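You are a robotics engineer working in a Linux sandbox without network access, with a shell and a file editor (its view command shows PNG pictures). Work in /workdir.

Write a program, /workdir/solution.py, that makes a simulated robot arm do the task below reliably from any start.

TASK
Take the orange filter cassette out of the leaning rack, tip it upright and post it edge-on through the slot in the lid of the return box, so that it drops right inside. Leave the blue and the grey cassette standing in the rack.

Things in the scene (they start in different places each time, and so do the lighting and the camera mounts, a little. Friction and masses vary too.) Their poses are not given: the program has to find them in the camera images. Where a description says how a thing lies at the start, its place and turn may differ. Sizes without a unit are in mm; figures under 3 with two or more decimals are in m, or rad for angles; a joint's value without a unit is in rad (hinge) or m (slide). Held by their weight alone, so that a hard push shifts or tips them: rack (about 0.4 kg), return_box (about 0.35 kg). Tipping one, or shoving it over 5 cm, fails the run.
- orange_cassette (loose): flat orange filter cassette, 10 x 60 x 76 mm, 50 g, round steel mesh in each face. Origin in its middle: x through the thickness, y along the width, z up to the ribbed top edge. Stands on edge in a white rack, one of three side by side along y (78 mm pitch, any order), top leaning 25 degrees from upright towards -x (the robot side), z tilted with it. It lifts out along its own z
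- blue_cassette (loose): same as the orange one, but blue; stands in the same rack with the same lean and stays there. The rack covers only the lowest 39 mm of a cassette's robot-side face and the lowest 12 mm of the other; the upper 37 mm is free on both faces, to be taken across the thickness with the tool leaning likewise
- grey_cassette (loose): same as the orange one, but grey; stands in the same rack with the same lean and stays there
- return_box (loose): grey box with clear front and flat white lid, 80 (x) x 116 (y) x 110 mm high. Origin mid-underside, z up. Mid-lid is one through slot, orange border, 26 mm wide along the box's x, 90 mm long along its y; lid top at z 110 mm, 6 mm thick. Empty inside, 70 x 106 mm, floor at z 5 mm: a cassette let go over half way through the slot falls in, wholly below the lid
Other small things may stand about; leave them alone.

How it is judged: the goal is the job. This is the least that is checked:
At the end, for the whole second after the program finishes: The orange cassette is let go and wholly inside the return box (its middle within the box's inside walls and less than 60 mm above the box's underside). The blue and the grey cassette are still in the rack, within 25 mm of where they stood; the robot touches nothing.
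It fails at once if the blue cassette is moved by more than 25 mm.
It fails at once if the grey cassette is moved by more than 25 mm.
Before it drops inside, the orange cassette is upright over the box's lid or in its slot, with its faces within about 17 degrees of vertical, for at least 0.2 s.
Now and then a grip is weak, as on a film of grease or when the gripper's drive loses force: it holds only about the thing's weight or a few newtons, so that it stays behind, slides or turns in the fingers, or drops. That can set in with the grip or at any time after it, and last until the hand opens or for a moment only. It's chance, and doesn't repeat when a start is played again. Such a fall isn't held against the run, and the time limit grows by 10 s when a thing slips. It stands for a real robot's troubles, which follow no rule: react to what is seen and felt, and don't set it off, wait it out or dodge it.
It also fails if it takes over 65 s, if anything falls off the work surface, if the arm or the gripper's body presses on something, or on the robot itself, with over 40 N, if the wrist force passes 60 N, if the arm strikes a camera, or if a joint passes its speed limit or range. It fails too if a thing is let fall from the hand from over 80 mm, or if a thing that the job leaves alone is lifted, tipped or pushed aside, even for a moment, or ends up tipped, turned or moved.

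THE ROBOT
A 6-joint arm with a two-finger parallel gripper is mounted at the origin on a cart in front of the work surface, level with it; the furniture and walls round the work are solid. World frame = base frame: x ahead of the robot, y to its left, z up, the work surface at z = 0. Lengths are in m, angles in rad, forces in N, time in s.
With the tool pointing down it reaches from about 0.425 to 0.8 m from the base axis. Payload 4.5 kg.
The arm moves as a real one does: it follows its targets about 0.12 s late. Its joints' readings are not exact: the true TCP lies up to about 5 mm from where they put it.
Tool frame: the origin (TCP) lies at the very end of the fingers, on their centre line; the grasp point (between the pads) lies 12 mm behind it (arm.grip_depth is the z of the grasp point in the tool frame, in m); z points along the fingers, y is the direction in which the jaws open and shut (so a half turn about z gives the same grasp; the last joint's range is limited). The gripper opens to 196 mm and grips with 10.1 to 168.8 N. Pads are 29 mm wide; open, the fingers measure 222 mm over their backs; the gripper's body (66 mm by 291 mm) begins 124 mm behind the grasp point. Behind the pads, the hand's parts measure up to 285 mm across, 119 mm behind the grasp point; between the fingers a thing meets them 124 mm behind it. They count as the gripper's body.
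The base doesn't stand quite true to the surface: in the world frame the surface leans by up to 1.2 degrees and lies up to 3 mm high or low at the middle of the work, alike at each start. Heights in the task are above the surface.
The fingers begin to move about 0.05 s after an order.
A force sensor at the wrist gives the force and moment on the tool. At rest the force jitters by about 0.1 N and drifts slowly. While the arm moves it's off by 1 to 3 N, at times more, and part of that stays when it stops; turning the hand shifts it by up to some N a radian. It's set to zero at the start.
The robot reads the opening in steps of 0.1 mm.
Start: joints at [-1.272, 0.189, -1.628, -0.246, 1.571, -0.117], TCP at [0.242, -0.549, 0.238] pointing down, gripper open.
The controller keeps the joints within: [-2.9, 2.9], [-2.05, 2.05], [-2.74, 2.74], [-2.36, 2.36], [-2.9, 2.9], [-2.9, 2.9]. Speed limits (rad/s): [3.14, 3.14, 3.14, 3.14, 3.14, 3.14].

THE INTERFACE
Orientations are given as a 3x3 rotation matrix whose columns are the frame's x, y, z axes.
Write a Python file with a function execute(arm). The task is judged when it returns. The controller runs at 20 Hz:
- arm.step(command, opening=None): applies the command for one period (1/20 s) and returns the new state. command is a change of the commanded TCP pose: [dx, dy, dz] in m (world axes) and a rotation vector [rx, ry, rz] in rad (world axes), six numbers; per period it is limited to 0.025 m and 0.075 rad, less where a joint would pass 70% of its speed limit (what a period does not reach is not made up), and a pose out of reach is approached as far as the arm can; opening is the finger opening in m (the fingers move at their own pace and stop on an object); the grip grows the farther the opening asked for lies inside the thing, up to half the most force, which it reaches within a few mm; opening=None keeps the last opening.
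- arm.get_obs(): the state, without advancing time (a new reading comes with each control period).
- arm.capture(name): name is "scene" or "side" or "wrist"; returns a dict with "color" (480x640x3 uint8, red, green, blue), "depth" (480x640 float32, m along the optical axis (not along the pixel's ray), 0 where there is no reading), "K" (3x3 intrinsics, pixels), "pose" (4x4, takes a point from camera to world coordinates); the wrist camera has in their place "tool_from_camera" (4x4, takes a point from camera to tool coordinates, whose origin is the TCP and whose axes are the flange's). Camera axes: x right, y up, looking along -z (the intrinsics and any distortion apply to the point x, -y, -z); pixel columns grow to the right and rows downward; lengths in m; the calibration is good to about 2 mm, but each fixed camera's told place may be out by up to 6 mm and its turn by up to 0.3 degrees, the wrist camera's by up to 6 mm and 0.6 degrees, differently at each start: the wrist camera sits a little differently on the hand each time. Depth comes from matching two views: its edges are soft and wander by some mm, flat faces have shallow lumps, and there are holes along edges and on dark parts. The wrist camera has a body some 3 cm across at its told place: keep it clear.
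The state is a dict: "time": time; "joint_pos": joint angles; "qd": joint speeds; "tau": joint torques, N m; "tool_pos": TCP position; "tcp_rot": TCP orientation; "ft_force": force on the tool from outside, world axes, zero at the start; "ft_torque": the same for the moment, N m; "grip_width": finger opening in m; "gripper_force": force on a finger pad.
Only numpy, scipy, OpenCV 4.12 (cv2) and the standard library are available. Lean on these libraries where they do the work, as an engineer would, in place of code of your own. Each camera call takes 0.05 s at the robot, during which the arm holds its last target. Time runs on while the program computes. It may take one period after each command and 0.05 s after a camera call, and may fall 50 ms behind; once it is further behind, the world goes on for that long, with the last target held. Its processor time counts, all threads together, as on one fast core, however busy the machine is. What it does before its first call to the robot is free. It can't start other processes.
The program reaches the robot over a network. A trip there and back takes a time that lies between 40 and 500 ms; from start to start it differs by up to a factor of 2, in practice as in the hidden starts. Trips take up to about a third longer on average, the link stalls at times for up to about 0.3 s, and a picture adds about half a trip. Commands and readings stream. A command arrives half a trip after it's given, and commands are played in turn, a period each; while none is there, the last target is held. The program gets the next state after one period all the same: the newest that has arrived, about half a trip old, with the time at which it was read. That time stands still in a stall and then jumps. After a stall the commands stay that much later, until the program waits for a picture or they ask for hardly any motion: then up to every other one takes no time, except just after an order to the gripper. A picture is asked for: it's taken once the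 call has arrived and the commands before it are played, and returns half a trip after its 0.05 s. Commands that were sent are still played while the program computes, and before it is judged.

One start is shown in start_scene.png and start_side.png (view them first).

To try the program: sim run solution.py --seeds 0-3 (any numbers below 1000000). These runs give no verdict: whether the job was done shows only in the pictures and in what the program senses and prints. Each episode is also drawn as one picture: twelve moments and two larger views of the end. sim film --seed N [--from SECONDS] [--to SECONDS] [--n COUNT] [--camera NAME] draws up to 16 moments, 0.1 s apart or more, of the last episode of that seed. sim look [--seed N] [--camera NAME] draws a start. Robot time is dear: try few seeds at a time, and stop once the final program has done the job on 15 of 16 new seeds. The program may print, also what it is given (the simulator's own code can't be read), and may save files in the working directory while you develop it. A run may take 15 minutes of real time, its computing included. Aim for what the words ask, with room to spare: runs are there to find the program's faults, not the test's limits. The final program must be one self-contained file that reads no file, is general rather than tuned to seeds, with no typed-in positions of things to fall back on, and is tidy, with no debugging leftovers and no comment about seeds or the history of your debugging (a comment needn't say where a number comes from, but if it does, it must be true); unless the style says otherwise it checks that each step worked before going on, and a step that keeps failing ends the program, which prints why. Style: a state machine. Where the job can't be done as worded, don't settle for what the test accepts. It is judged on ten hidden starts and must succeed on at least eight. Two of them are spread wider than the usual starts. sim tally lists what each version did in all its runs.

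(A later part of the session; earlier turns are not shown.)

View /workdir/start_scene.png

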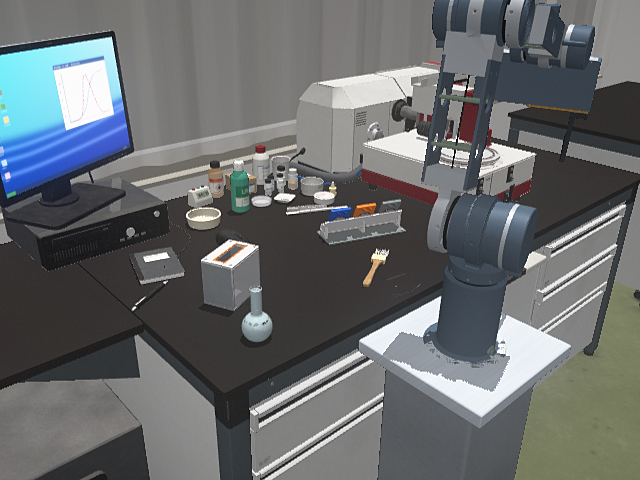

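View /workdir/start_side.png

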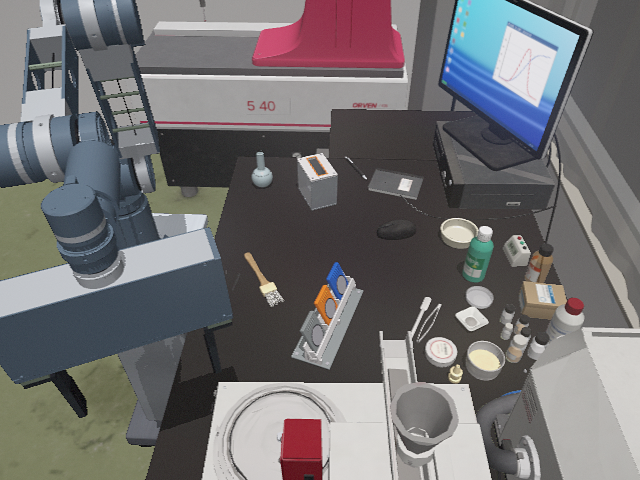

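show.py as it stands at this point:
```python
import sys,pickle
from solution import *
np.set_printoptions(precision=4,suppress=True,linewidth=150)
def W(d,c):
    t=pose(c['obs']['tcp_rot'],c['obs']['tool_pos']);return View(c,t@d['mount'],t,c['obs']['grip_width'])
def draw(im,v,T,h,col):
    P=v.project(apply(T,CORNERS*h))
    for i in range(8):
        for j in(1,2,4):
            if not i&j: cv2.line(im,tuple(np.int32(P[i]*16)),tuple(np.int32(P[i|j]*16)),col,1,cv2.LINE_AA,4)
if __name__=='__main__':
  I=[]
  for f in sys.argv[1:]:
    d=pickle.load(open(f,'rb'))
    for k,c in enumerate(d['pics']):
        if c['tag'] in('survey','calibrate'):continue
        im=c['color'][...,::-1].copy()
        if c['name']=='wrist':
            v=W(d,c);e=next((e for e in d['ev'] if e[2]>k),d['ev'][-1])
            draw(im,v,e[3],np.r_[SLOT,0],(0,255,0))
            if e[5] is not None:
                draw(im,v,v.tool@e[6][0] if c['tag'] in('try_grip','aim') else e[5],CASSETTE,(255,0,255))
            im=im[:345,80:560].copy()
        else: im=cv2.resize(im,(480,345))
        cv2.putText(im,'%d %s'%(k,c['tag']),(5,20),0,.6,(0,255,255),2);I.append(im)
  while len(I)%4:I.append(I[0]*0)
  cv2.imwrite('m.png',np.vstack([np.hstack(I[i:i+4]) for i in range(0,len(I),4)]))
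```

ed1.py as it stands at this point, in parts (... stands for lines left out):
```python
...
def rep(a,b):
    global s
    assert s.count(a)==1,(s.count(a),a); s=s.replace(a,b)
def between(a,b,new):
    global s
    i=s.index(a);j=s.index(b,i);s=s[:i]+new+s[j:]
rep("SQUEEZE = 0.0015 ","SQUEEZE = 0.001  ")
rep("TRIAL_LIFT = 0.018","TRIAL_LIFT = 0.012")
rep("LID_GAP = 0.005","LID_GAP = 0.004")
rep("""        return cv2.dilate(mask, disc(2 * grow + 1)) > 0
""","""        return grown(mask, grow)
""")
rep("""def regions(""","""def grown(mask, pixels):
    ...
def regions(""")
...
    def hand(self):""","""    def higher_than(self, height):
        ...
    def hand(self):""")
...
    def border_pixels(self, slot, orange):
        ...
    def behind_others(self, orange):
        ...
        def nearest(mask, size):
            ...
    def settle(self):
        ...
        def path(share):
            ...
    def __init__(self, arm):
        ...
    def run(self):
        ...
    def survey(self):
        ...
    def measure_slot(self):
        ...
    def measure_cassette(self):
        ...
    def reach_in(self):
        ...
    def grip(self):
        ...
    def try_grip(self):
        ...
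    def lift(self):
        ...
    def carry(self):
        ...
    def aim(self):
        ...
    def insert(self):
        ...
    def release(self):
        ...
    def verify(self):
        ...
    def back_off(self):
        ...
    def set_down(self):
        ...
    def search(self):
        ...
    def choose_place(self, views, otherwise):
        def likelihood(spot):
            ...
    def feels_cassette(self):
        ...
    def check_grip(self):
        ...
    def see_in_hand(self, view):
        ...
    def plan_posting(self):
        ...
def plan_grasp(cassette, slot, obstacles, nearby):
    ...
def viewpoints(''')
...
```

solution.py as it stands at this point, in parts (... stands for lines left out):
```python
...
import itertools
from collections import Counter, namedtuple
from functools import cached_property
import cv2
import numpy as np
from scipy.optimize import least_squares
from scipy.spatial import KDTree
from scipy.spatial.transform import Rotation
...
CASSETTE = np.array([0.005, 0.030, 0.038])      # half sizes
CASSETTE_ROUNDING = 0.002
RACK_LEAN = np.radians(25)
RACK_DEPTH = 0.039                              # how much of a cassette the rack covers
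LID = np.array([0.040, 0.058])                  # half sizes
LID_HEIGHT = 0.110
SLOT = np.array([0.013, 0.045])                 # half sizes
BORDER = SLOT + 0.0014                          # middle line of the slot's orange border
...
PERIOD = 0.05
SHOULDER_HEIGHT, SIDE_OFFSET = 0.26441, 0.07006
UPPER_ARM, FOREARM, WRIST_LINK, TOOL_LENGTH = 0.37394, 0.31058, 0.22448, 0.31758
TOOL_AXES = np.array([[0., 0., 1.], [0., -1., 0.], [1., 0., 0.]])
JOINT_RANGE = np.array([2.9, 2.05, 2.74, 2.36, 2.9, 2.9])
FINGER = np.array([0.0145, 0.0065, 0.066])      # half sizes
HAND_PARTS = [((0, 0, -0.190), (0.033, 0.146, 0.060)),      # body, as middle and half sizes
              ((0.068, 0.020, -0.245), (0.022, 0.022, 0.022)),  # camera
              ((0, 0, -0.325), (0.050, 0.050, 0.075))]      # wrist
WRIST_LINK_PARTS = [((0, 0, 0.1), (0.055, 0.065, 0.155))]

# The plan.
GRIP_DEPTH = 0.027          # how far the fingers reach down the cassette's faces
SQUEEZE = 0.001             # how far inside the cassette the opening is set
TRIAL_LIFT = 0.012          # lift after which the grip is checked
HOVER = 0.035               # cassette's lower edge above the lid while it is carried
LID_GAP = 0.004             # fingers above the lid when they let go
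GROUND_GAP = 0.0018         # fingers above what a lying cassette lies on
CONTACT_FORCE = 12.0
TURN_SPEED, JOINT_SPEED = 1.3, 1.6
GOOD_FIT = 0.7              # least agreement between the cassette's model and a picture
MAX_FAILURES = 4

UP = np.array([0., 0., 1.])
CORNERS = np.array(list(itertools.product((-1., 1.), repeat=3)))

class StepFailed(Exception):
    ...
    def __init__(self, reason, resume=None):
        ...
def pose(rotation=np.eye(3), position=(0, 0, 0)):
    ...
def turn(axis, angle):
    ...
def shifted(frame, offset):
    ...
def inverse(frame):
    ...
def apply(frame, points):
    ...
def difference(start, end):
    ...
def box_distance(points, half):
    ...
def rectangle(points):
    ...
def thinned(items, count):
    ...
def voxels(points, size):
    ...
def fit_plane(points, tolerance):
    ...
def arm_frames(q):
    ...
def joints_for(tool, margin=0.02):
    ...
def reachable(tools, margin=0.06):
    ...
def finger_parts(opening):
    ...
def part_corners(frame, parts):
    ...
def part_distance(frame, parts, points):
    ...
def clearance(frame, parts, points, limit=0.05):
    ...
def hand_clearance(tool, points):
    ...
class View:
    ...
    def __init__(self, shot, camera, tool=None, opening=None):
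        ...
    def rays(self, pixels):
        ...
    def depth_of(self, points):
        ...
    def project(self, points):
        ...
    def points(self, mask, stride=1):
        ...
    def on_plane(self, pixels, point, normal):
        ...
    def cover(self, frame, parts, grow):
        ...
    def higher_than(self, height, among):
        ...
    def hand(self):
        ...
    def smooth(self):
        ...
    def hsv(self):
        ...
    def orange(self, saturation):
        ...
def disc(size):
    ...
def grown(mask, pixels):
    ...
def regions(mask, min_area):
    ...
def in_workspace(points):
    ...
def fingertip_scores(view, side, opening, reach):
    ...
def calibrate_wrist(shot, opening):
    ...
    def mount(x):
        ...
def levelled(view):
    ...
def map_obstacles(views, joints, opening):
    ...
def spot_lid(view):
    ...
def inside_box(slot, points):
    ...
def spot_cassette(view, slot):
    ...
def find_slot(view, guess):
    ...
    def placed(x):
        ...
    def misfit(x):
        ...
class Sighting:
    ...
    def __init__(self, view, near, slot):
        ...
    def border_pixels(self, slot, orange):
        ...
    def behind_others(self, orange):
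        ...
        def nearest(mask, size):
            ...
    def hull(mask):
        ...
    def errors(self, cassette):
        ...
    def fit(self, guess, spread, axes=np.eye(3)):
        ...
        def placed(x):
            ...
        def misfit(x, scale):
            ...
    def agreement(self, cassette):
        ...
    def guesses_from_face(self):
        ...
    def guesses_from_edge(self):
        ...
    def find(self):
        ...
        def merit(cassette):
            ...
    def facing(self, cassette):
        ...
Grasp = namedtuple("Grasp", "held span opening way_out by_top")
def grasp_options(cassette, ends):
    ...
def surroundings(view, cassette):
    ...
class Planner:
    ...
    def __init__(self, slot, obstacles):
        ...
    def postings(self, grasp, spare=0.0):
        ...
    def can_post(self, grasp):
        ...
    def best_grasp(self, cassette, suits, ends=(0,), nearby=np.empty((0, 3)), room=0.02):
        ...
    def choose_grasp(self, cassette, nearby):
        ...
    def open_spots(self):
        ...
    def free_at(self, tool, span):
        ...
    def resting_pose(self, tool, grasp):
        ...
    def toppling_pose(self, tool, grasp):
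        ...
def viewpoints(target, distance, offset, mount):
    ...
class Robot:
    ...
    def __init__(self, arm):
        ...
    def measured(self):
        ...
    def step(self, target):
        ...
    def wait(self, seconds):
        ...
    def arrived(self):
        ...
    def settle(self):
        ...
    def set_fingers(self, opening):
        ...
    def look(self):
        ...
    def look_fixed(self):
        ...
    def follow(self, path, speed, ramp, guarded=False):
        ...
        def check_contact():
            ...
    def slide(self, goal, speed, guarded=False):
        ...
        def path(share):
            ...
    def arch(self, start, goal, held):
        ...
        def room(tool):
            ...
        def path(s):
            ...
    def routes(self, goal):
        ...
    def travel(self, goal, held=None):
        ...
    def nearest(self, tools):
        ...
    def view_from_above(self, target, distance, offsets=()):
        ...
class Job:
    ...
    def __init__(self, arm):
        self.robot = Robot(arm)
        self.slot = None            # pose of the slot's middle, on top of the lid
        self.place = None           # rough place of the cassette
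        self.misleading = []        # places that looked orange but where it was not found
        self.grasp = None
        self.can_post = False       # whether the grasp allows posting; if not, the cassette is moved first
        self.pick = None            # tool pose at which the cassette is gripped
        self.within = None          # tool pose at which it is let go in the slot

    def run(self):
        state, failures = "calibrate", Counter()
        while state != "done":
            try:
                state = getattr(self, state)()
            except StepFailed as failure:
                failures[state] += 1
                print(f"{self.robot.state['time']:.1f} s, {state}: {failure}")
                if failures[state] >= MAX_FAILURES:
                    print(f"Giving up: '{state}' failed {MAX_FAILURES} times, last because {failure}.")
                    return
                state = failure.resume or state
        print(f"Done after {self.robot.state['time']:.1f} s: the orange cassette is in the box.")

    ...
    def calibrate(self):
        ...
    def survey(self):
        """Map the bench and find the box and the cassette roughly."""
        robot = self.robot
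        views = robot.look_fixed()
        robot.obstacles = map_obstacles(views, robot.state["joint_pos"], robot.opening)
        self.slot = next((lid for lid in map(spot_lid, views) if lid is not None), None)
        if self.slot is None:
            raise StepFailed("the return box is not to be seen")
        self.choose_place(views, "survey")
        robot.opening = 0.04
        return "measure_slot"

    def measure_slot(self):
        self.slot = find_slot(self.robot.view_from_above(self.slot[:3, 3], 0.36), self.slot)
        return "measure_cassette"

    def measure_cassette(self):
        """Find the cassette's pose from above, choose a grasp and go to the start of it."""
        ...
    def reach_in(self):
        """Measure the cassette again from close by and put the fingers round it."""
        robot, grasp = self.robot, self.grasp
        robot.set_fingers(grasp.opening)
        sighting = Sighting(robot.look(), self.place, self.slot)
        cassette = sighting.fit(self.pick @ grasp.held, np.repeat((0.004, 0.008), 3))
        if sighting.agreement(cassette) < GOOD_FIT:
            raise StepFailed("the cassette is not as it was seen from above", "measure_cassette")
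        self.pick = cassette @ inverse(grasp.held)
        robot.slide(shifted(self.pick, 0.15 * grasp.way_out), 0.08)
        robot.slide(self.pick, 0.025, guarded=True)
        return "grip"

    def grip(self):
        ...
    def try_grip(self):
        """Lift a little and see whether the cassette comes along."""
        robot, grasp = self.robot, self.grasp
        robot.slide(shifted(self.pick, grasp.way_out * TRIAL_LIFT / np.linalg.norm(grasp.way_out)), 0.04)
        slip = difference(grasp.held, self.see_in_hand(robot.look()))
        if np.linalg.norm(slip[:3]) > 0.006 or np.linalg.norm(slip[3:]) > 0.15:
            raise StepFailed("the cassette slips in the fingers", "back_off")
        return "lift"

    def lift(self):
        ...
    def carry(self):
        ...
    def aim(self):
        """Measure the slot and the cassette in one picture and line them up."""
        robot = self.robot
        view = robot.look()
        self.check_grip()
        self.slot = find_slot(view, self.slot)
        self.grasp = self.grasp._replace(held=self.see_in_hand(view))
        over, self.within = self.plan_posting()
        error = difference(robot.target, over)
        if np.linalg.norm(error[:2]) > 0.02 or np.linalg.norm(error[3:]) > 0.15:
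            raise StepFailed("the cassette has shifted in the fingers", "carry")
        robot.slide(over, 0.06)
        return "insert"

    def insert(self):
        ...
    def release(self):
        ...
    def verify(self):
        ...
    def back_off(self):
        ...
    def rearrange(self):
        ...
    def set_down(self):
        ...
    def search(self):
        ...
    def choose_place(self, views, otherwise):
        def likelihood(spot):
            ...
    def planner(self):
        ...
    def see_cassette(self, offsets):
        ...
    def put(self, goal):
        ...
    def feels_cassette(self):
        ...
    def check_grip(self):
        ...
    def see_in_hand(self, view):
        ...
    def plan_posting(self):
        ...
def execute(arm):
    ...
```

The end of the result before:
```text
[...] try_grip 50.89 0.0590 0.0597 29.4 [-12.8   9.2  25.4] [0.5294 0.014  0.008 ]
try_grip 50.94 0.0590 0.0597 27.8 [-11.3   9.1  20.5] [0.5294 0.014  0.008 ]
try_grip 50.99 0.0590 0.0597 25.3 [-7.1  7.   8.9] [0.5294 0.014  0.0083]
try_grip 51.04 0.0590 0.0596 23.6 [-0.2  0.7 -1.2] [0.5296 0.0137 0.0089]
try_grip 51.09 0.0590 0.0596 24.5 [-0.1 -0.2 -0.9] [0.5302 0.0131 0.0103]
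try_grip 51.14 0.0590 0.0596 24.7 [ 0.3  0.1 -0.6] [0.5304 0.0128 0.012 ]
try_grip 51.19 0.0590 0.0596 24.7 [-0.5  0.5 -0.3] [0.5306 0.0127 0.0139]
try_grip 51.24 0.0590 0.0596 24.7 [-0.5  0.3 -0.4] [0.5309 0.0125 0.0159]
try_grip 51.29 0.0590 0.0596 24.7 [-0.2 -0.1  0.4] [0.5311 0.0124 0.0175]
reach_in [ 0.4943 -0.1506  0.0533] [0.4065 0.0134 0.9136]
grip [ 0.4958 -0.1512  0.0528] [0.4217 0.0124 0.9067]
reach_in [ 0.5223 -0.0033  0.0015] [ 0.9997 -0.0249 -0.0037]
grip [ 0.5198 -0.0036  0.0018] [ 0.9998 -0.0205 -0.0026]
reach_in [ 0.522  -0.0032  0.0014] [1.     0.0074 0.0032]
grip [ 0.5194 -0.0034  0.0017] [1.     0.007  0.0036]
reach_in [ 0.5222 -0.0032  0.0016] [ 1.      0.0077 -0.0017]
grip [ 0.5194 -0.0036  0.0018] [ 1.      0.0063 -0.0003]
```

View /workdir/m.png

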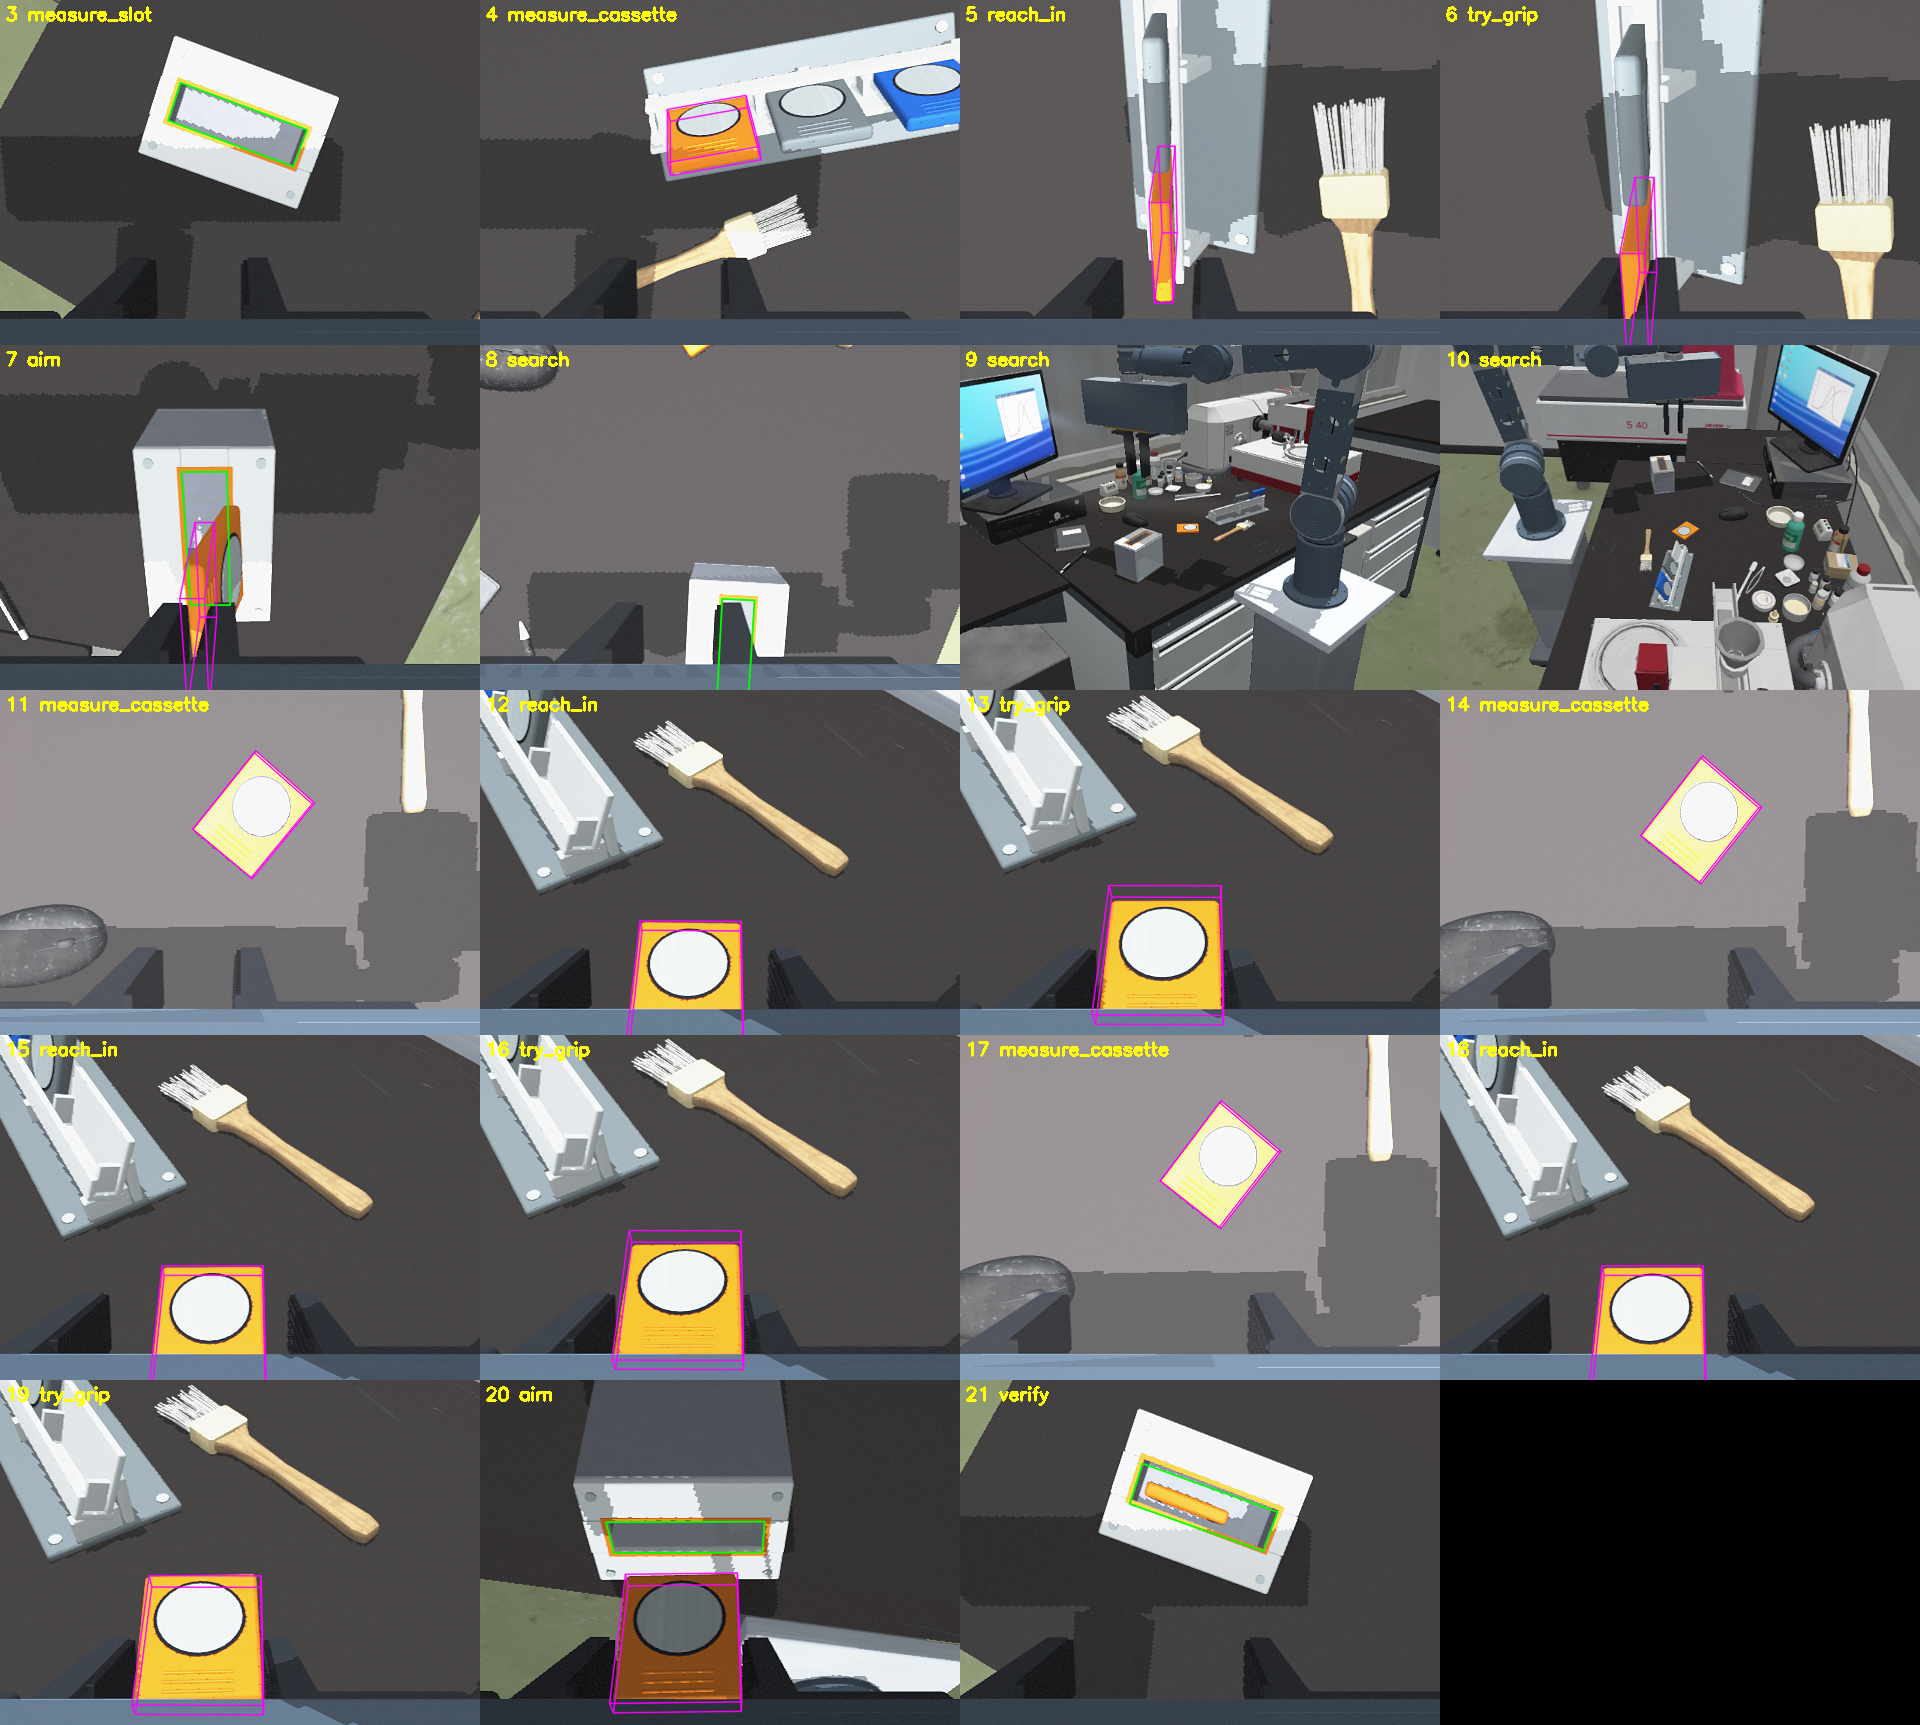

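```bash
cd /workdir; cat > ed6.py <<'E'
exec(open('ed1.py').read().split('rep("SQUEEZE')[0])
rep("GROUND_GAP = 0.0018","GROUND_GAP = 0.0024")
rep("CONTACT_FORCE = 12.0\n","TOUCH_FORCE, CONTACT_FORCE = 2.5, 12.0      # N: a light touch, and one that stops a move\nWEAK_GRIP = 10.0            # N on a pad\n")
rep("""        robot.slide(shifted(self.pick, 0.15 * grasp.way_out), 0.08)
        robot.slide(self.pick, 0.025, guarded=True)
""","""        free = robot.state["ft_force"][2]
        robot.slide(shifted(self.pick, 0.15 * grasp.way_out), 0.08)
        robot.slide(self.pick, 0.025, guarded=True)
        if robot.state["ft_force"][2] - free > TOUCH_FORCE:     # the fingers would scrape as they close
            self.pick = shifted(self.pick, UP * 0.0018)
            robot.slide(self.pick, 0.025)
""")
rep("""            raise StepFailed("the cassette slips in the fingers", "back_off")
""","""            raise StepFailed("the cassette slips in the fingers", "back_off")
        if robot.state["gripper_force"] < WEAK_GRIP:
            raise StepFailed("the grip has gone weak", "back_off")
""")
rep("""        self.slot = find_slot(view, self.slot)
""","""        try:
            self.slot = find_slot(view, self.slot)
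        except StepFailed as failure:
            print(f"aim: {failure}; going by the slot's earlier measurement")
""")
rep("""        self.slot = find_slot(self.robot.view_from_above(self.slot[:3, 3], 0.36), self.slot)
""","""        distance = 0.36 - 0.02 * self.failures["measure_slot"]      # a closer look on each retry
        self.slot = find_slot(self.robot.view_from_above(self.slot[:3, 3], distance), self.slot)
""")
rep('state, failures = "calibrate", Counter()','state = "calibrate"')
rep("                failures[state] += 1","                self.failures[state] += 1")
rep("if failures[state] >=","if self.failures[state] >=")
rep("        self.robot = Robot(arm)\n","        self.robot = Robot(arm)\n        self.failures = Counter()   # per state\n")
open('solution.py','w').write(s)
E
python3 ed6.py; mv data/r*.pkl old/
cat > t7.py <<'E'
from show import *
import glob
for f in sorted(glob.glob(sys.argv[1])):
    d=pickle.load(open(f,'rb'));out=[]
    for k,c in enumerate(d['pics']):
        if c['name']!='wrist' or 'obs' not in c or d['mount'] is None:continue
        e=[e for e in d['ev'] if e[2]<=k][-1];v=W(d,c);t=c['tag']
        try:
            if t in('measure_slot','aim'):
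                S=find_slot(v,e[3]);P=np.int32(v.project(apply(S,np.array([(s*BORDER[0],y,0) for s in(-1,1) for y in np.linspace(-.04,.04,20)]))).round())
                ch=v.color[P[:,1],P[:,0]].astype(int);out.append('%s[c%d d%.1f]'%(t[:3],np.percentile(ch[:,0]-ch[:,2],20 if t!='aim' else 60),1000*np.linalg.norm(S[:2,3]-e[3][:2,3])))
            if t=='reach_in':
                s=Sighting(v,e[4],e[3]);r=s.fit(e[5],np.repeat((.004,.008),3));out.append('ri[%.2f n%d]'%(s.agreement(r),len(s.outline)))
            if t in('try_grip','aim'):
                ex=v.tool@e[6][0];s=Sighting(v,ex[:3,3],S if t=='aim' else e[3]);r=s.fit(ex,np.array([0.01,0.001,0.01,0.008,0.2,0.008]),v.tool[:3,:3]);D=difference(ex,r)
                out.append('%s[%.2f n%d %.1fmm %.0fd]'%(t[:3],s.agreement(r),len(s.outline),1000*np.linalg.norm(D[:3]),np.degrees(np.linalg.norm(D[3:]))))
        except StepFailed as x: out.append(t+' X')
    print(f[-13:],' '.join(out))
E
python3 t7.py 'old/*.pkl'; sed -n 1,66p solution.py; sed -n '/^class Robot/,$p' solution.py; awk 'length>112' solution.py
```

```text
17871_479.pkl mea[c158 d4.0] ri[0.87 n114] try[0.96 n56 1.8mm 1d] aim[c151 d0.9] aim X ri[1.00 n156] try[1.00 n163 1.0mm 2d] aim[c165 d2.0] aim[1.00 n155 0.8mm 2d]
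17875_479.pkl mea[c144 d4.5] ri[1.00 n134] try[1.00 n61 0.4mm 0d] aim[c192 d0.8] aim X ri[1.00 n165] try[1.00 n150 0.5mm 1d] aim[c203 d3.0] aim[1.00 n140 0.3mm 0d]
18379_425.pkl mea[c174 d7.6] ri[1.00 n166] try[1.00 n34 0.9mm 1d] aim[c180 d0.5] aim X ri[1.00 n153] try[1.00 n153 0.4mm 1d]
18428_937.pkl mea[c164 d3.2] ri[1.00 n142] try[1.00 n45 1.0mm 0d] aim[c197 d0.6] aim X ri[0.56 n143] ri[1.00 n113] try[1.00 n69 0.7mm 1d] aim[c199 d3.7] aim[1.00 n45 0.9mm 0d]
r18433_84.pkl mea[c161 d4.0] ri[0.90 n149] try[1.00 n75 1.2mm 1d] aim[c185 d1.5] aim X ri[1.00 n234] try[1.00 n199 0.6mm 1d] ri[1.00 n155] try[0.99 n135 0.4mm 0d] aim[c205 d2.9] aim[0.99 n138 0.4mm 0d]
18777_425.pkl mea[c174 d7.6] ri[1.00 n123] try[1.00 n43 1.0mm 0d] aim[c183 d0.8] aim X ri[1.00 n142] try[1.00 n194 0.7mm 1d] ri[1.00 n174] try[1.00 n170 0.2mm 1d] ri[1.00 n96] try[1.00 n71 0.4mm 1d] aim[c183 d0.9] aim[1.00 n42 2.3mm 0d]
r18787_50.pkl 
18811_287.pkl mea[c132 d2.0] ri[0.91 n147] try[0.96 n53 2.4mm 1d] aim[c157 d0.8] aim X ri[0.99 n159] try[1.00 n178 0.3mm 1d]
18822_607.pkl mea[c187 d6.5] ri[0.99 n167] try[1.00 n44 0.9mm 1d] aim[c197 d3.0] aim X ri[0.99 n139] try[1.00 n143 1.5mm 2d] aim[c196 d1.0] aim[1.00 n141 1.5mm 2d]
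r18959_50.pkl mea[c196 d11.1] ri[1.00 n163] try[0.79 n79 4.9mm 2d] ri[1.00 n187] try[1.00 n64 0.9mm 0d] aim[c192 d0.9] aim[1.00 n31 0.7mm 0d]
18989_159.pkl mea[c124 d7.6] ri[1.00 n155] try[1.00 n43 0.8mm 0d] aim[c140 d0.6] aim[1.00 n41 7.2mm 0d]
19005_205.pkl mea[c118 d3.5] ri[1.00 n113] try[1.00 n48 0.9mm 1d] aim[c146 d0.9] aim X ri[1.00 n125] try[0.99 n149 0.6mm 0d] aim[c157 d2.3] aim[1.00 n122 0.3mm 1d]
19035_530.pkl mea[c157 d4.4] ri[0.90 n136] try[0.90 n34 1.2mm 2d] aim[c192 d1.8] aim[-0.49 n31 15.6mm 1d] ri[0.99 n162] try[0.90 n172 7.4mm 1d] ri[1.00 n181] try[1.00 n166 5.7mm 9d] ri[1.00 n178] try[1.00 n141 1.9mm 1d] aim[c210 d3.6] aim[1.00 n103 1.8mm 1d]
r21756191.pkl mea[c149 d5.6] ri[0.93 n138] try[1.00 n26 0.7mm 1d] aim[c148 d1.1] aim[1.00 n44 5.3mm 0d]
r21756260.pkl mea[c197 d6.6] ri[1.00 n132] try[1.00 n28 0.7mm 0d] aim[c181 d1.0] aim[1.00 n41 4.8mm 1d]
r21781669.pkl mea[c158 d4.0] ri[0.85 n116] try[1.00 n40 1.2mm 1d] aim[c151 d1.0] aim[1.00 n38 1.1mm 1d]
r21781794.pkl mea[c170 d8.1] ri[1.00 n116] try[1.00 n34 0.6mm 0d] aim[c197 d1.8] aim[1.00 n45 0.7mm 0d]
"""Take the orange cassette out of its rack and post it through the slot of the return box.

The fixed cameras give rough places and an obstacle map. The wrist camera, calibrated against the
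fingertips that it sees, gives the exact poses of the cassette and the slot. `Job` is the state
machine; a cassette that slips or falls is found again and picked up from wherever it lies.

Poses are 4x4 matrices, lengths are in m and angles in rad.
"""
import itertools
from collections import Counter, namedtuple
from functools import cached_property

import cv2
import numpy as np
from scipy.optimize import least_squares
from scipy.spatial import KDTree
from scipy.spatial.transform import Rotation

cv2.setNumThreads(1)

# The things.
CASSETTE = np.array([0.005, 0.030, 0.038])      # half sizes
CASSETTE_ROUNDING = 0.002
RACK_LEAN = np.radians(25)
RACK_DEPTH = 0.039                              # how much of a cassette the rack covers
LID = np.array([0.040, 0.058])                  # half sizes
LID_HEIGHT = 0.110
SLOT = np.array([0.013, 0.045])                 # half sizes
BORDER = SLOT + 0.0014                          # middle line of the slot's orange border

# The robot. Link lengths were fitted to its joint and TCP readings.
PERIOD = 0.05
SHOULDER_HEIGHT, SIDE_OFFSET = 0.26441, 0.07006
UPPER_ARM, FOREARM, WRIST_LINK, TOOL_LENGTH = 0.37394, 0.31058, 0.22448, 0.31758
TOOL_AXES = np.array([[0., 0., 1.], [0., -1., 0.], [1., 0., 0.]])
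JOINT_RANGE = np.array([2.9, 2.05, 2.74, 2.36, 2.9, 2.9])
FINGER = np.array([0.0145, 0.0065, 0.066])      # half sizes
HAND_PARTS = [((0, 0, -0.190), (0.033, 0.146, 0.060)),      # body, as middle and half sizes
              ((0.068, 0.020, -0.245), (0.022, 0.022, 0.022)),  # camera
              ((0, 0, -0.325), (0.050, 0.050, 0.075))]      # wrist
WRIST_LINK_PARTS = [((0, 0, 0.1), (0.055, 0.065, 0.155))]

# The plan.
GRIP_DEPTH = 0.027          # how far the fingers reach down the cassette's faces
SQUEEZE = 0.001             # how far inside the cassette the opening is set
TRIAL_LIFT = 0.012          # lift after which the grip is checked
HOVER = 0.035               # cassette's lower edge above the lid while it is carried
LID_GAP = 0.004             # fingers above the lid when they let go
GROUND_GAP = 0.0024         # fingers above what a lying cassette lies on
TOUCH_FORCE, CONTACT_FORCE = 2.5, 12.0      # N: a light touch, and one that stops a move
WEAK_GRIP = 10.0            # N on a pad
TURN_SPEED, JOINT_SPEED = 1.3, 1.6
GOOD_FIT = 0.7              # least agreement between the cassette's model and a picture
MAX_FAILURES = 4

UP = np.array([0., 0., 1.])
CORNERS = np.array(list(itertools.product((-1., 1.), repeat=3)))


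class StepFailed(Exception):
    """A step did not work; `resume` names the state that should try to make up for it."""

    def __init__(self, reason, resume=None):
        super().__init__(reason)
        self.resume = resume

class Robot:
    """Smooth moves, gripper orders and pictures over the streaming interface."""

    def __init__(self, arm):
        self.arm = arm
        self.state = arm.get_obs()
        self.target = self.measured()
        self.opening = self.state["grip_width"]
        self.mount = None
        self.obstacles = None

    def measured(self):
        return pose(self.state["tcp_rot"], self.state["tool_pos"])

    def step(self, target):
        self.state = self.arm.step(difference(self.target, target), self.opening)
        self.target = target

    def wait(self, seconds):
        for _ in range(round(seconds / PERIOD)):
            self.step(self.target)

    def arrived(self):
        return (np.abs(self.state["qd"]).max() < 0.02
                and np.linalg.norm(self.state["tool_pos"] - self.target[:3, 3]) < 0.002)

    def settle(self):
        """Wait until the readings, which come late, show the arm at rest at its target."""
        for _ in range(20):
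            self.wait(PERIOD)
            if self.arrived():
                break

    def set_fingers(self, opening):
        """Give the order and wait until the fingers have got there or met something."""
        self.opening = opening
        for _ in range(60):
            self.wait(PERIOD)
            if abs(self.state["grip_width"] - opening) < 0.003:
                return
        raise StepFailed("the fingers did not reach their opening", "back_off")

    def look(self):
        """Wrist picture with the arm at rest; the target is brought in step with the readings."""
        self.wait(0.2)
        for _ in range(5):
            shot = self.arm.capture("wrist")
            self.state = self.arm.get_obs()
            if self.arrived():
                break
        self.target = self.measured()
        return View(shot, self.target @ self.mount, self.target, self.state["grip_width"])

    def look_fixed(self):
        shots = [self.arm.capture(name) for name in ("scene", "side")]
        return [levelled(View(shot, shot["pose"])) for shot in shots]

    def follow(self, path, speed, ramp, guarded=False):
        """Run along path(0..1), taking `ramp` s to start and stop; a guarded move backs off a contact."""
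        shares = np.linspace(0, 1, 31)
        tools = [path(share) for share in shares]
        joints = [joints_for(tool, 0.0) for tool in tools]
        if any(q is None for q in joints):
            raise StepFailed("a move leaves the arm's reach")
        steps = np.array([difference(a, b) for a, b in zip(tools, tools[1:])])
        times = np.cumsum(np.r_[0, 1e-6 + np.max([np.linalg.norm(steps[:, :3], axis=1) / speed,
                                                  np.linalg.norm(steps[:, 3:], axis=1) / TURN_SPEED,
                                                  np.abs(np.diff(joints, axis=0)).max(axis=1) / JOINT_SPEED],
                                                 axis=0)])
        pace = np.convolve(np.ones(int(times[-1] / PERIOD) + 1), np.hanning(round(ramp / PERIOD) + 2)[1:-1])
        resting, trail = self.state["ft_force"], [self.target]

        def check_contact():
            if guarded and np.linalg.norm(self.state["ft_force"] - resting) > CONTACT_FORCE:
                for tool in trail[::-2] + trail[:1]:
                    self.step(tool)
                raise StepFailed("the hand met something on its way", "back_off")

        for share in np.interp(np.cumsum(pace) / pace.sum() * times[-1], times, shares):
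            trail.append(path(share))
            self.step(trail[-1])
            check_contact()
        if guarded:
            self.settle()
            check_contact()

    def slide(self, goal, speed, guarded=False):
        """Straight move of the TCP."""
        start = self.target
        step = difference(start, goal)

        def path(share):
            return pose(cv2.Rodrigues(share * step[3:])[0] @ start[:3, :3], start[:3, 3] + share * step[:3])

        self.follow(path, speed, 0.35, guarded)

    def arch(self, start, goal, held):
        """The lowest arch in joint space between two poses that keeps clear of the obstacles, or None."""
        fingers = finger_parts(max(self.opening, self.state["grip_width"]))

        def room(tool):
            rooms = [hand_clearance(tool, self.obstacles), clearance(tool, fingers, self.obstacles)]
            if held is not None:
                rooms.append(clearance(tool @ held, [((0, 0, 0), CASSETTE)], self.obstacles))
            return min(rooms)

        def path(s):
            weights = np.array([(1 - s) ** 3, 3 * s * (1 - s) ** 2, 3 * s ** 2 * (1 - s), s ** 3])
            return arm_frames(weights @ knots)[1]

        first, last = joints_for(start, 0.0), joints_for(goal, 0.0)
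        if first is None or last is None:
            return None
        needed = min(0.03, room(start), room(goal)) - 0.004
        knots = np.array([first, first, last, last])
        for rise in (0.0, 0.04, 0.08, 0.14, 0.2):
            for index, tool in ((1, start), (2, goal)):
                raised = joints_for(shifted(tool, UP * rise))
                if raised is not None:
                    knots[index] = raised
            if all(room(path(share)) > needed for share in np.linspace(0.08, 0.92, 18)):
                return path
        return None

    def routes(self, goal):
        """Lists of poses to pass: straight to the goal, or first to where the hand is free to turn."""
        yield [self.target, goal]
        first, last = joints_for(self.target, 0.0), joints_for(goal, 0.0)
        if first is not None and last is not None:
            upright = joints_for(pose(turn("x", np.pi), (0.55, 0, 0.28)))
            high = [arm_frames(np.r_[q[0], upright[1:5], q[5]])[1] for q in (first, last)]
            for stops in (high[:1], high[1:], high):
                yield [self.target, *stops, goal]

    def travel(self, goal, held=None):
        """Free move round the obstacles, gentler with the cassette in the hand."""
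        speed, ramp = (0.43, 0.6) if held is None else (0.24, 0.8)
        for route in self.routes(goal):
            paths = [self.arch(start, end, held) for start, end in zip(route, route[1:])]
            if all(paths):
                for path in paths:
                    self.follow(path, speed, ramp)
                return
        raise StepFailed("there is no free way to the next pose")

    def nearest(self, tools):
        """Of some reachable poses, the one that takes the least joint travel."""
        here = joints_for(self.target, 0.0)
        return min(tools, key=lambda tool: np.abs(joints_for(tool) - here).sum())

    def view_from_above(self, target, distance, offsets=()):
        """Wrist picture of a target, from the first offset that can be reached or else from overhead."""
        outward = target * (1, 1, 0) / np.hypot(*target[:2])
        for offset in [*offsets, *np.outer((0, 0.05, -0.05, 0.1, -0.1), outward)]:
            tools = [tool for tool in viewpoints(target, distance, offset, self.mount)
                     if reachable([tool]) and hand_clearance(tool, self.obstacles) > 0.03]
            if tools:
                self.travel(self.nearest(tools))
                return self.look()
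        raise StepFailed("no viewpoint is within reach")


# ---------------------------------------------------------------- the state machine

class Job:
    """Each state is a method that checks its own result and returns the name of the next state."""

    def __init__(self, arm):
        self.robot = Robot(arm)
        self.failures = Counter()   # per state
        self.slot = None            # pose of the slot's middle, on top of the lid
        self.place = None           # rough place of the cassette
        self.misleading = []        # places that looked orange but where it was not found
        self.grasp = None
        self.can_post = False       # whether the grasp allows posting; if not, the cassette is moved first
        self.pick = None            # tool pose at which the cassette is gripped
        self.within = None          # tool pose at which it is let go in the slot

    def run(self):
        state = "calibrate"
        while state != "done":
            try:
                state = getattr(self, state)()
            except StepFailed as failure:
                self.failures[state] += 1
                print(f"{self.robot.state['time']:.1f} s, {state}: {failure}")
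                if self.failures[state] >= MAX_FAILURES:
                    print(f"Giving up: '{state}' failed {MAX_FAILURES} times, last because {failure}.")
                    return
                state = failure.resume or state
        print(f"Done after {self.robot.state['time']:.1f} s: the orange cassette is in the box.")

    # States of a run without trouble, in their order.

    def calibrate(self):
        robot = self.robot
        try:
            robot.mount = calibrate_wrist(robot.arm.capture("wrist"), robot.arm.get_obs()["grip_width"])
        except StepFailed:
            robot.set_fingers(robot.opening - 0.03)     # show the tips against another background
            robot.wait(0.3)
            raise
        return "survey"

    def survey(self):
        """Map the bench and find the box and the cassette roughly."""
        robot = self.robot
        views = robot.look_fixed()
        robot.obstacles = map_obstacles(views, robot.state["joint_pos"], robot.opening)
        self.slot = next((lid for lid in map(spot_lid, views) if lid is not None), None)
        if self.slot is None:
            raise StepFailed("the return box is not to be seen")
        self.choose_place(views, "survey")
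        robot.opening = 0.04
        return "measure_slot"

    def measure_slot(self):
        distance = 0.36 - 0.02 * self.failures["measure_slot"]      # a closer look on each retry
        self.slot = find_slot(self.robot.view_from_above(self.slot[:3, 3], distance), self.slot)
        return "measure_cassette"

    def measure_cassette(self):
        """Find the cassette's pose from above, choose a grasp and go to the start of it."""
        robot = self.robot
        sighting, cassette = self.see_cassette([self.place * (0.1, 0.1, 0)])
        if sighting.facing(cassette) < 0.25 or sighting.agreement(cassette) < GOOD_FIT:
            aside = 0.17 * turn("z", np.arctan2(cassette[1, 0], cassette[0, 0]))[:, 0]
            aside *= np.copysign(1, aside @ (self.place - self.slot[:3, 3]))
            sighting, cassette = self.see_cassette([aside, -aside, 0.7 * aside, -0.7 * aside])
        if sighting.agreement(cassette) < GOOD_FIT:
            self.misleading.append(self.place)
            raise StepFailed("what is seen does not fit the cassette's shape", "search")
        self.place = cassette[:3, 3]
        planner = self.planner()
        self.grasp = planner.choose_grasp(cassette, surroundings(sighting.view, cassette))
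        self.can_post = planner.can_post(self.grasp)
        self.pick = cassette @ inverse(self.grasp.held)
        robot.opening = self.grasp.opening
        robot.travel(shifted(self.pick, self.grasp.way_out))
        return "reach_in"

    def reach_in(self):
        """Measure the cassette again from close by and put the fingers round it."""
        robot, grasp = self.robot, self.grasp
        robot.set_fingers(grasp.opening)
        sighting = Sighting(robot.look(), self.place, self.slot)
        cassette = sighting.fit(self.pick @ grasp.held, np.repeat((0.004, 0.008), 3))
        if sighting.agreement(cassette) < GOOD_FIT:
            raise StepFailed("the cassette is not as it was seen from above", "measure_cassette")
        self.pick = cassette @ inverse(grasp.held)
        free = robot.state["ft_force"][2]
        robot.slide(shifted(self.pick, 0.15 * grasp.way_out), 0.08)
        robot.slide(self.pick, 0.025, guarded=True)
        if robot.state["ft_force"][2] - free > TOUCH_FORCE:     # the fingers would scrape as they close
            self.pick = shifted(self.pick, UP * 0.0018)
            robot.slide(self.pick, 0.025)
        return "grip"

    def grip(self):
        self.robot.set_fingers(self.grasp.span - SQUEEZE)
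        self.robot.wait(0.2)
        if not self.feels_cassette():
            raise StepFailed("the fingers closed on nothing", "back_off")
        return "try_grip"

    def try_grip(self):
        """Lift a little and see whether the cassette comes along."""
        robot, grasp = self.robot, self.grasp
        robot.slide(shifted(self.pick, grasp.way_out * TRIAL_LIFT / np.linalg.norm(grasp.way_out)), 0.04)
        slip = difference(grasp.held, self.see_in_hand(robot.look()))
        if np.linalg.norm(slip[:3]) > 0.006 or np.linalg.norm(slip[3:]) > 0.15:
            raise StepFailed("the cassette slips in the fingers", "back_off")
        if robot.state["gripper_force"] < WEAK_GRIP:
            raise StepFailed("the grip has gone weak", "back_off")
        return "lift"

    def lift(self):
        """Draw the cassette out and raise it clear of its neighbours."""
        robot = self.robot
        robot.slide(shifted(self.pick, self.grasp.way_out), 0.08)
        robot.slide(shifted(robot.target, UP * 0.06), 0.13)
        self.check_grip()
        return "carry" if self.can_post else "rearrange"

    def carry(self):
        """Tip the cassette upright and take it over the slot."""
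        self.robot.travel(self.plan_posting()[0], self.grasp.held)
        return "aim"

    def aim(self):
        """Measure the slot and the cassette in one picture and line them up."""
        robot = self.robot
        view = robot.look()
        self.check_grip()
        try:
            self.slot = find_slot(view, self.slot)
        except StepFailed as failure:
            print(f"aim: {failure}; going by the slot's earlier measurement")
        self.grasp = self.grasp._replace(held=self.see_in_hand(view))
        over, self.within = self.plan_posting()
        error = difference(robot.target, over)
        if np.linalg.norm(error[:2]) > 0.02 or np.linalg.norm(error[3:]) > 0.15:
            raise StepFailed("the cassette has shifted in the fingers", "carry")
        robot.slide(over, 0.06)
        return "insert"

    def insert(self):
        """Enter the slot slowly, feeling for the lid, and go on until the fingers are just above it."""
        robot = self.robot
        over = robot.target
        try:
            robot.slide(shifted(over, -UP * (HOVER + 0.003)), 0.06, guarded=True)
            robot.slide(self.within, 0.07, guarded=True)
        except StepFailed as failure:
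            robot.slide(over, 0.1)
            raise StepFailed(str(failure), "aim")
        return "release"

    def release(self):
        robot = self.robot
        robot.set_fingers(self.grasp.span + 0.02)
        robot.wait(0.2)
        robot.slide(shifted(robot.target, UP * 0.035), 0.15)
        return "verify"

    def verify(self):
        """Look through the slot for the cassette, and over the lid for any of it left outside."""
        view = self.robot.view_from_above(self.slot[:3, 3], 0.34)
        points, _ = view.points(~grown(~view.orange(105), 3))
        local = apply(inverse(self.slot), points)
        sticking_out = (box_distance(local[:, :2], LID) < 0) & (local[:, 2] > -0.004)
        if inside_box(self.slot, points).sum() < 30 or sticking_out.sum() > 30:
            raise StepFailed("the cassette is not seen inside the box", "search")
        return "done"

    # States that make up for trouble.

    def back_off(self):
        """Give up a grip. Near where it was taken the fingers just open; elsewhere that would be a fall."""
        robot = self.robot
        if np.linalg.norm(robot.target[:3, 3] - self.pick[:3, 3]) < np.linalg.norm(self.grasp.way_out) + 0.01:
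            robot.set_fingers(self.grasp.opening)
            robot.slide(shifted(self.pick, self.grasp.way_out), 0.1)
            return "measure_cassette"
        if self.feels_cassette():
            return "set_down"
        robot.opening = self.grasp.opening
        return "search"

    def rearrange(self):
        """Put a cassette that lay awkwardly where, and how, it can be gripped for posting."""
        goal = self.planner().resting_pose(self.robot.target, self.grasp)
        if goal is None:
            raise StepFailed("no resting pose allows a better grasp", "set_down")
        self.put(goal)
        return "measure_cassette"

    def set_down(self):
        """Let go of a badly held cassette just above the bench, to be picked up afresh."""
        self.put(self.planner().toppling_pose(self.robot.target, self.grasp))
        return "search"

    def search(self):
        """Look for a lost cassette with all the cameras."""
        robot = self.robot
        middle = (self.place + self.slot[:3, 3]) / 2 * (1, 1, 0)
        self.choose_place([robot.view_from_above(middle, 0.52)] + robot.look_fixed(), "verify")
        return "measure_cassette"

    # Helpers of the states.

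    def choose_place(self, views, otherwise):
        def likelihood(spot):
            return spot[0] * 0.7 ** sum(np.linalg.norm(spot[1] - place) < 0.05 for place in self.misleading)

        found = [spot for view in views for spot in spot_cassette(view, self.slot)]
        if not found:
            raise StepFailed("the orange cassette is not to be seen outside the box", otherwise)
        self.place = max(found, key=likelihood)[1]

    def planner(self):
        return Planner(self.slot, self.robot.obstacles)

    def see_cassette(self, offsets):
        view = self.robot.view_from_above(self.place, max(0.36, 0.42 - self.place[2]), offsets)
        sighting = Sighting(view, self.place, self.slot)
        return sighting, sighting.find()

    def put(self, goal):
        """Come down on a tool pose, open the fingers and go up again."""
        robot = self.robot
        above = shifted(goal, UP * 0.05)
        robot.travel(above, self.grasp.held)
        self.check_grip()
        robot.slide(goal, 0.06, guarded=True)
        robot.set_fingers(self.grasp.span + 0.024)
        robot.slide(above, 0.15)
        self.place = (goal @ self.grasp.held)[:3, 3]

    def feels_cassette(self):
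        """Whether something keeps the fingers from closing as far as they are told to."""
        return self.robot.state["grip_width"] > self.robot.opening + 0.35 * SQUEEZE

    def check_grip(self):
        if not self.feels_cassette():
            raise StepFailed("the cassette has left the fingers", "back_off")

    def see_in_hand(self, view):
        """The cassette's pose in the tool frame; it can only slide and turn between the pads."""
        self.check_grip()
        try:
            sighting = Sighting(view, apply(view.tool, self.grasp.held[:3, 3]), self.slot)
        except StepFailed as failure:
            raise StepFailed(str(failure), "back_off")
        spread = np.array([0.01, 0.001, 0.01, 0.008, 0.2, 0.008])
        fits = []
        for slip, angle in itertools.product((0, 0.014), (0, 0.4, -0.4)):
            guess = shifted(view.tool @ pose(turn("y", angle)) @ self.grasp.held, -UP * slip)
            cassette = sighting.fit(guess, spread, view.tool[:3, :3])
            fits.append((sighting.agreement(cassette), cassette))
            if fits[-1][0] > 0.9:
                break
        agreement, cassette = max(fits, key=lambda fit: fit[0])
        if agreement < GOOD_FIT:
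            raise StepFailed("the cassette's pose in the fingers is unclear", "back_off")
        return inverse(view.tool) @ cassette

    def plan_posting(self):
        options = list(itertools.islice(self.planner().postings(self.grasp), 2))
        if not options:
            raise StepFailed("the cassette cannot be posted as it is held", "set_down")
        over = self.robot.nearest([over for over, _ in options])
        return next(option for option in options if option[0] is over)


def execute(arm):
    Job(arm).run()
```

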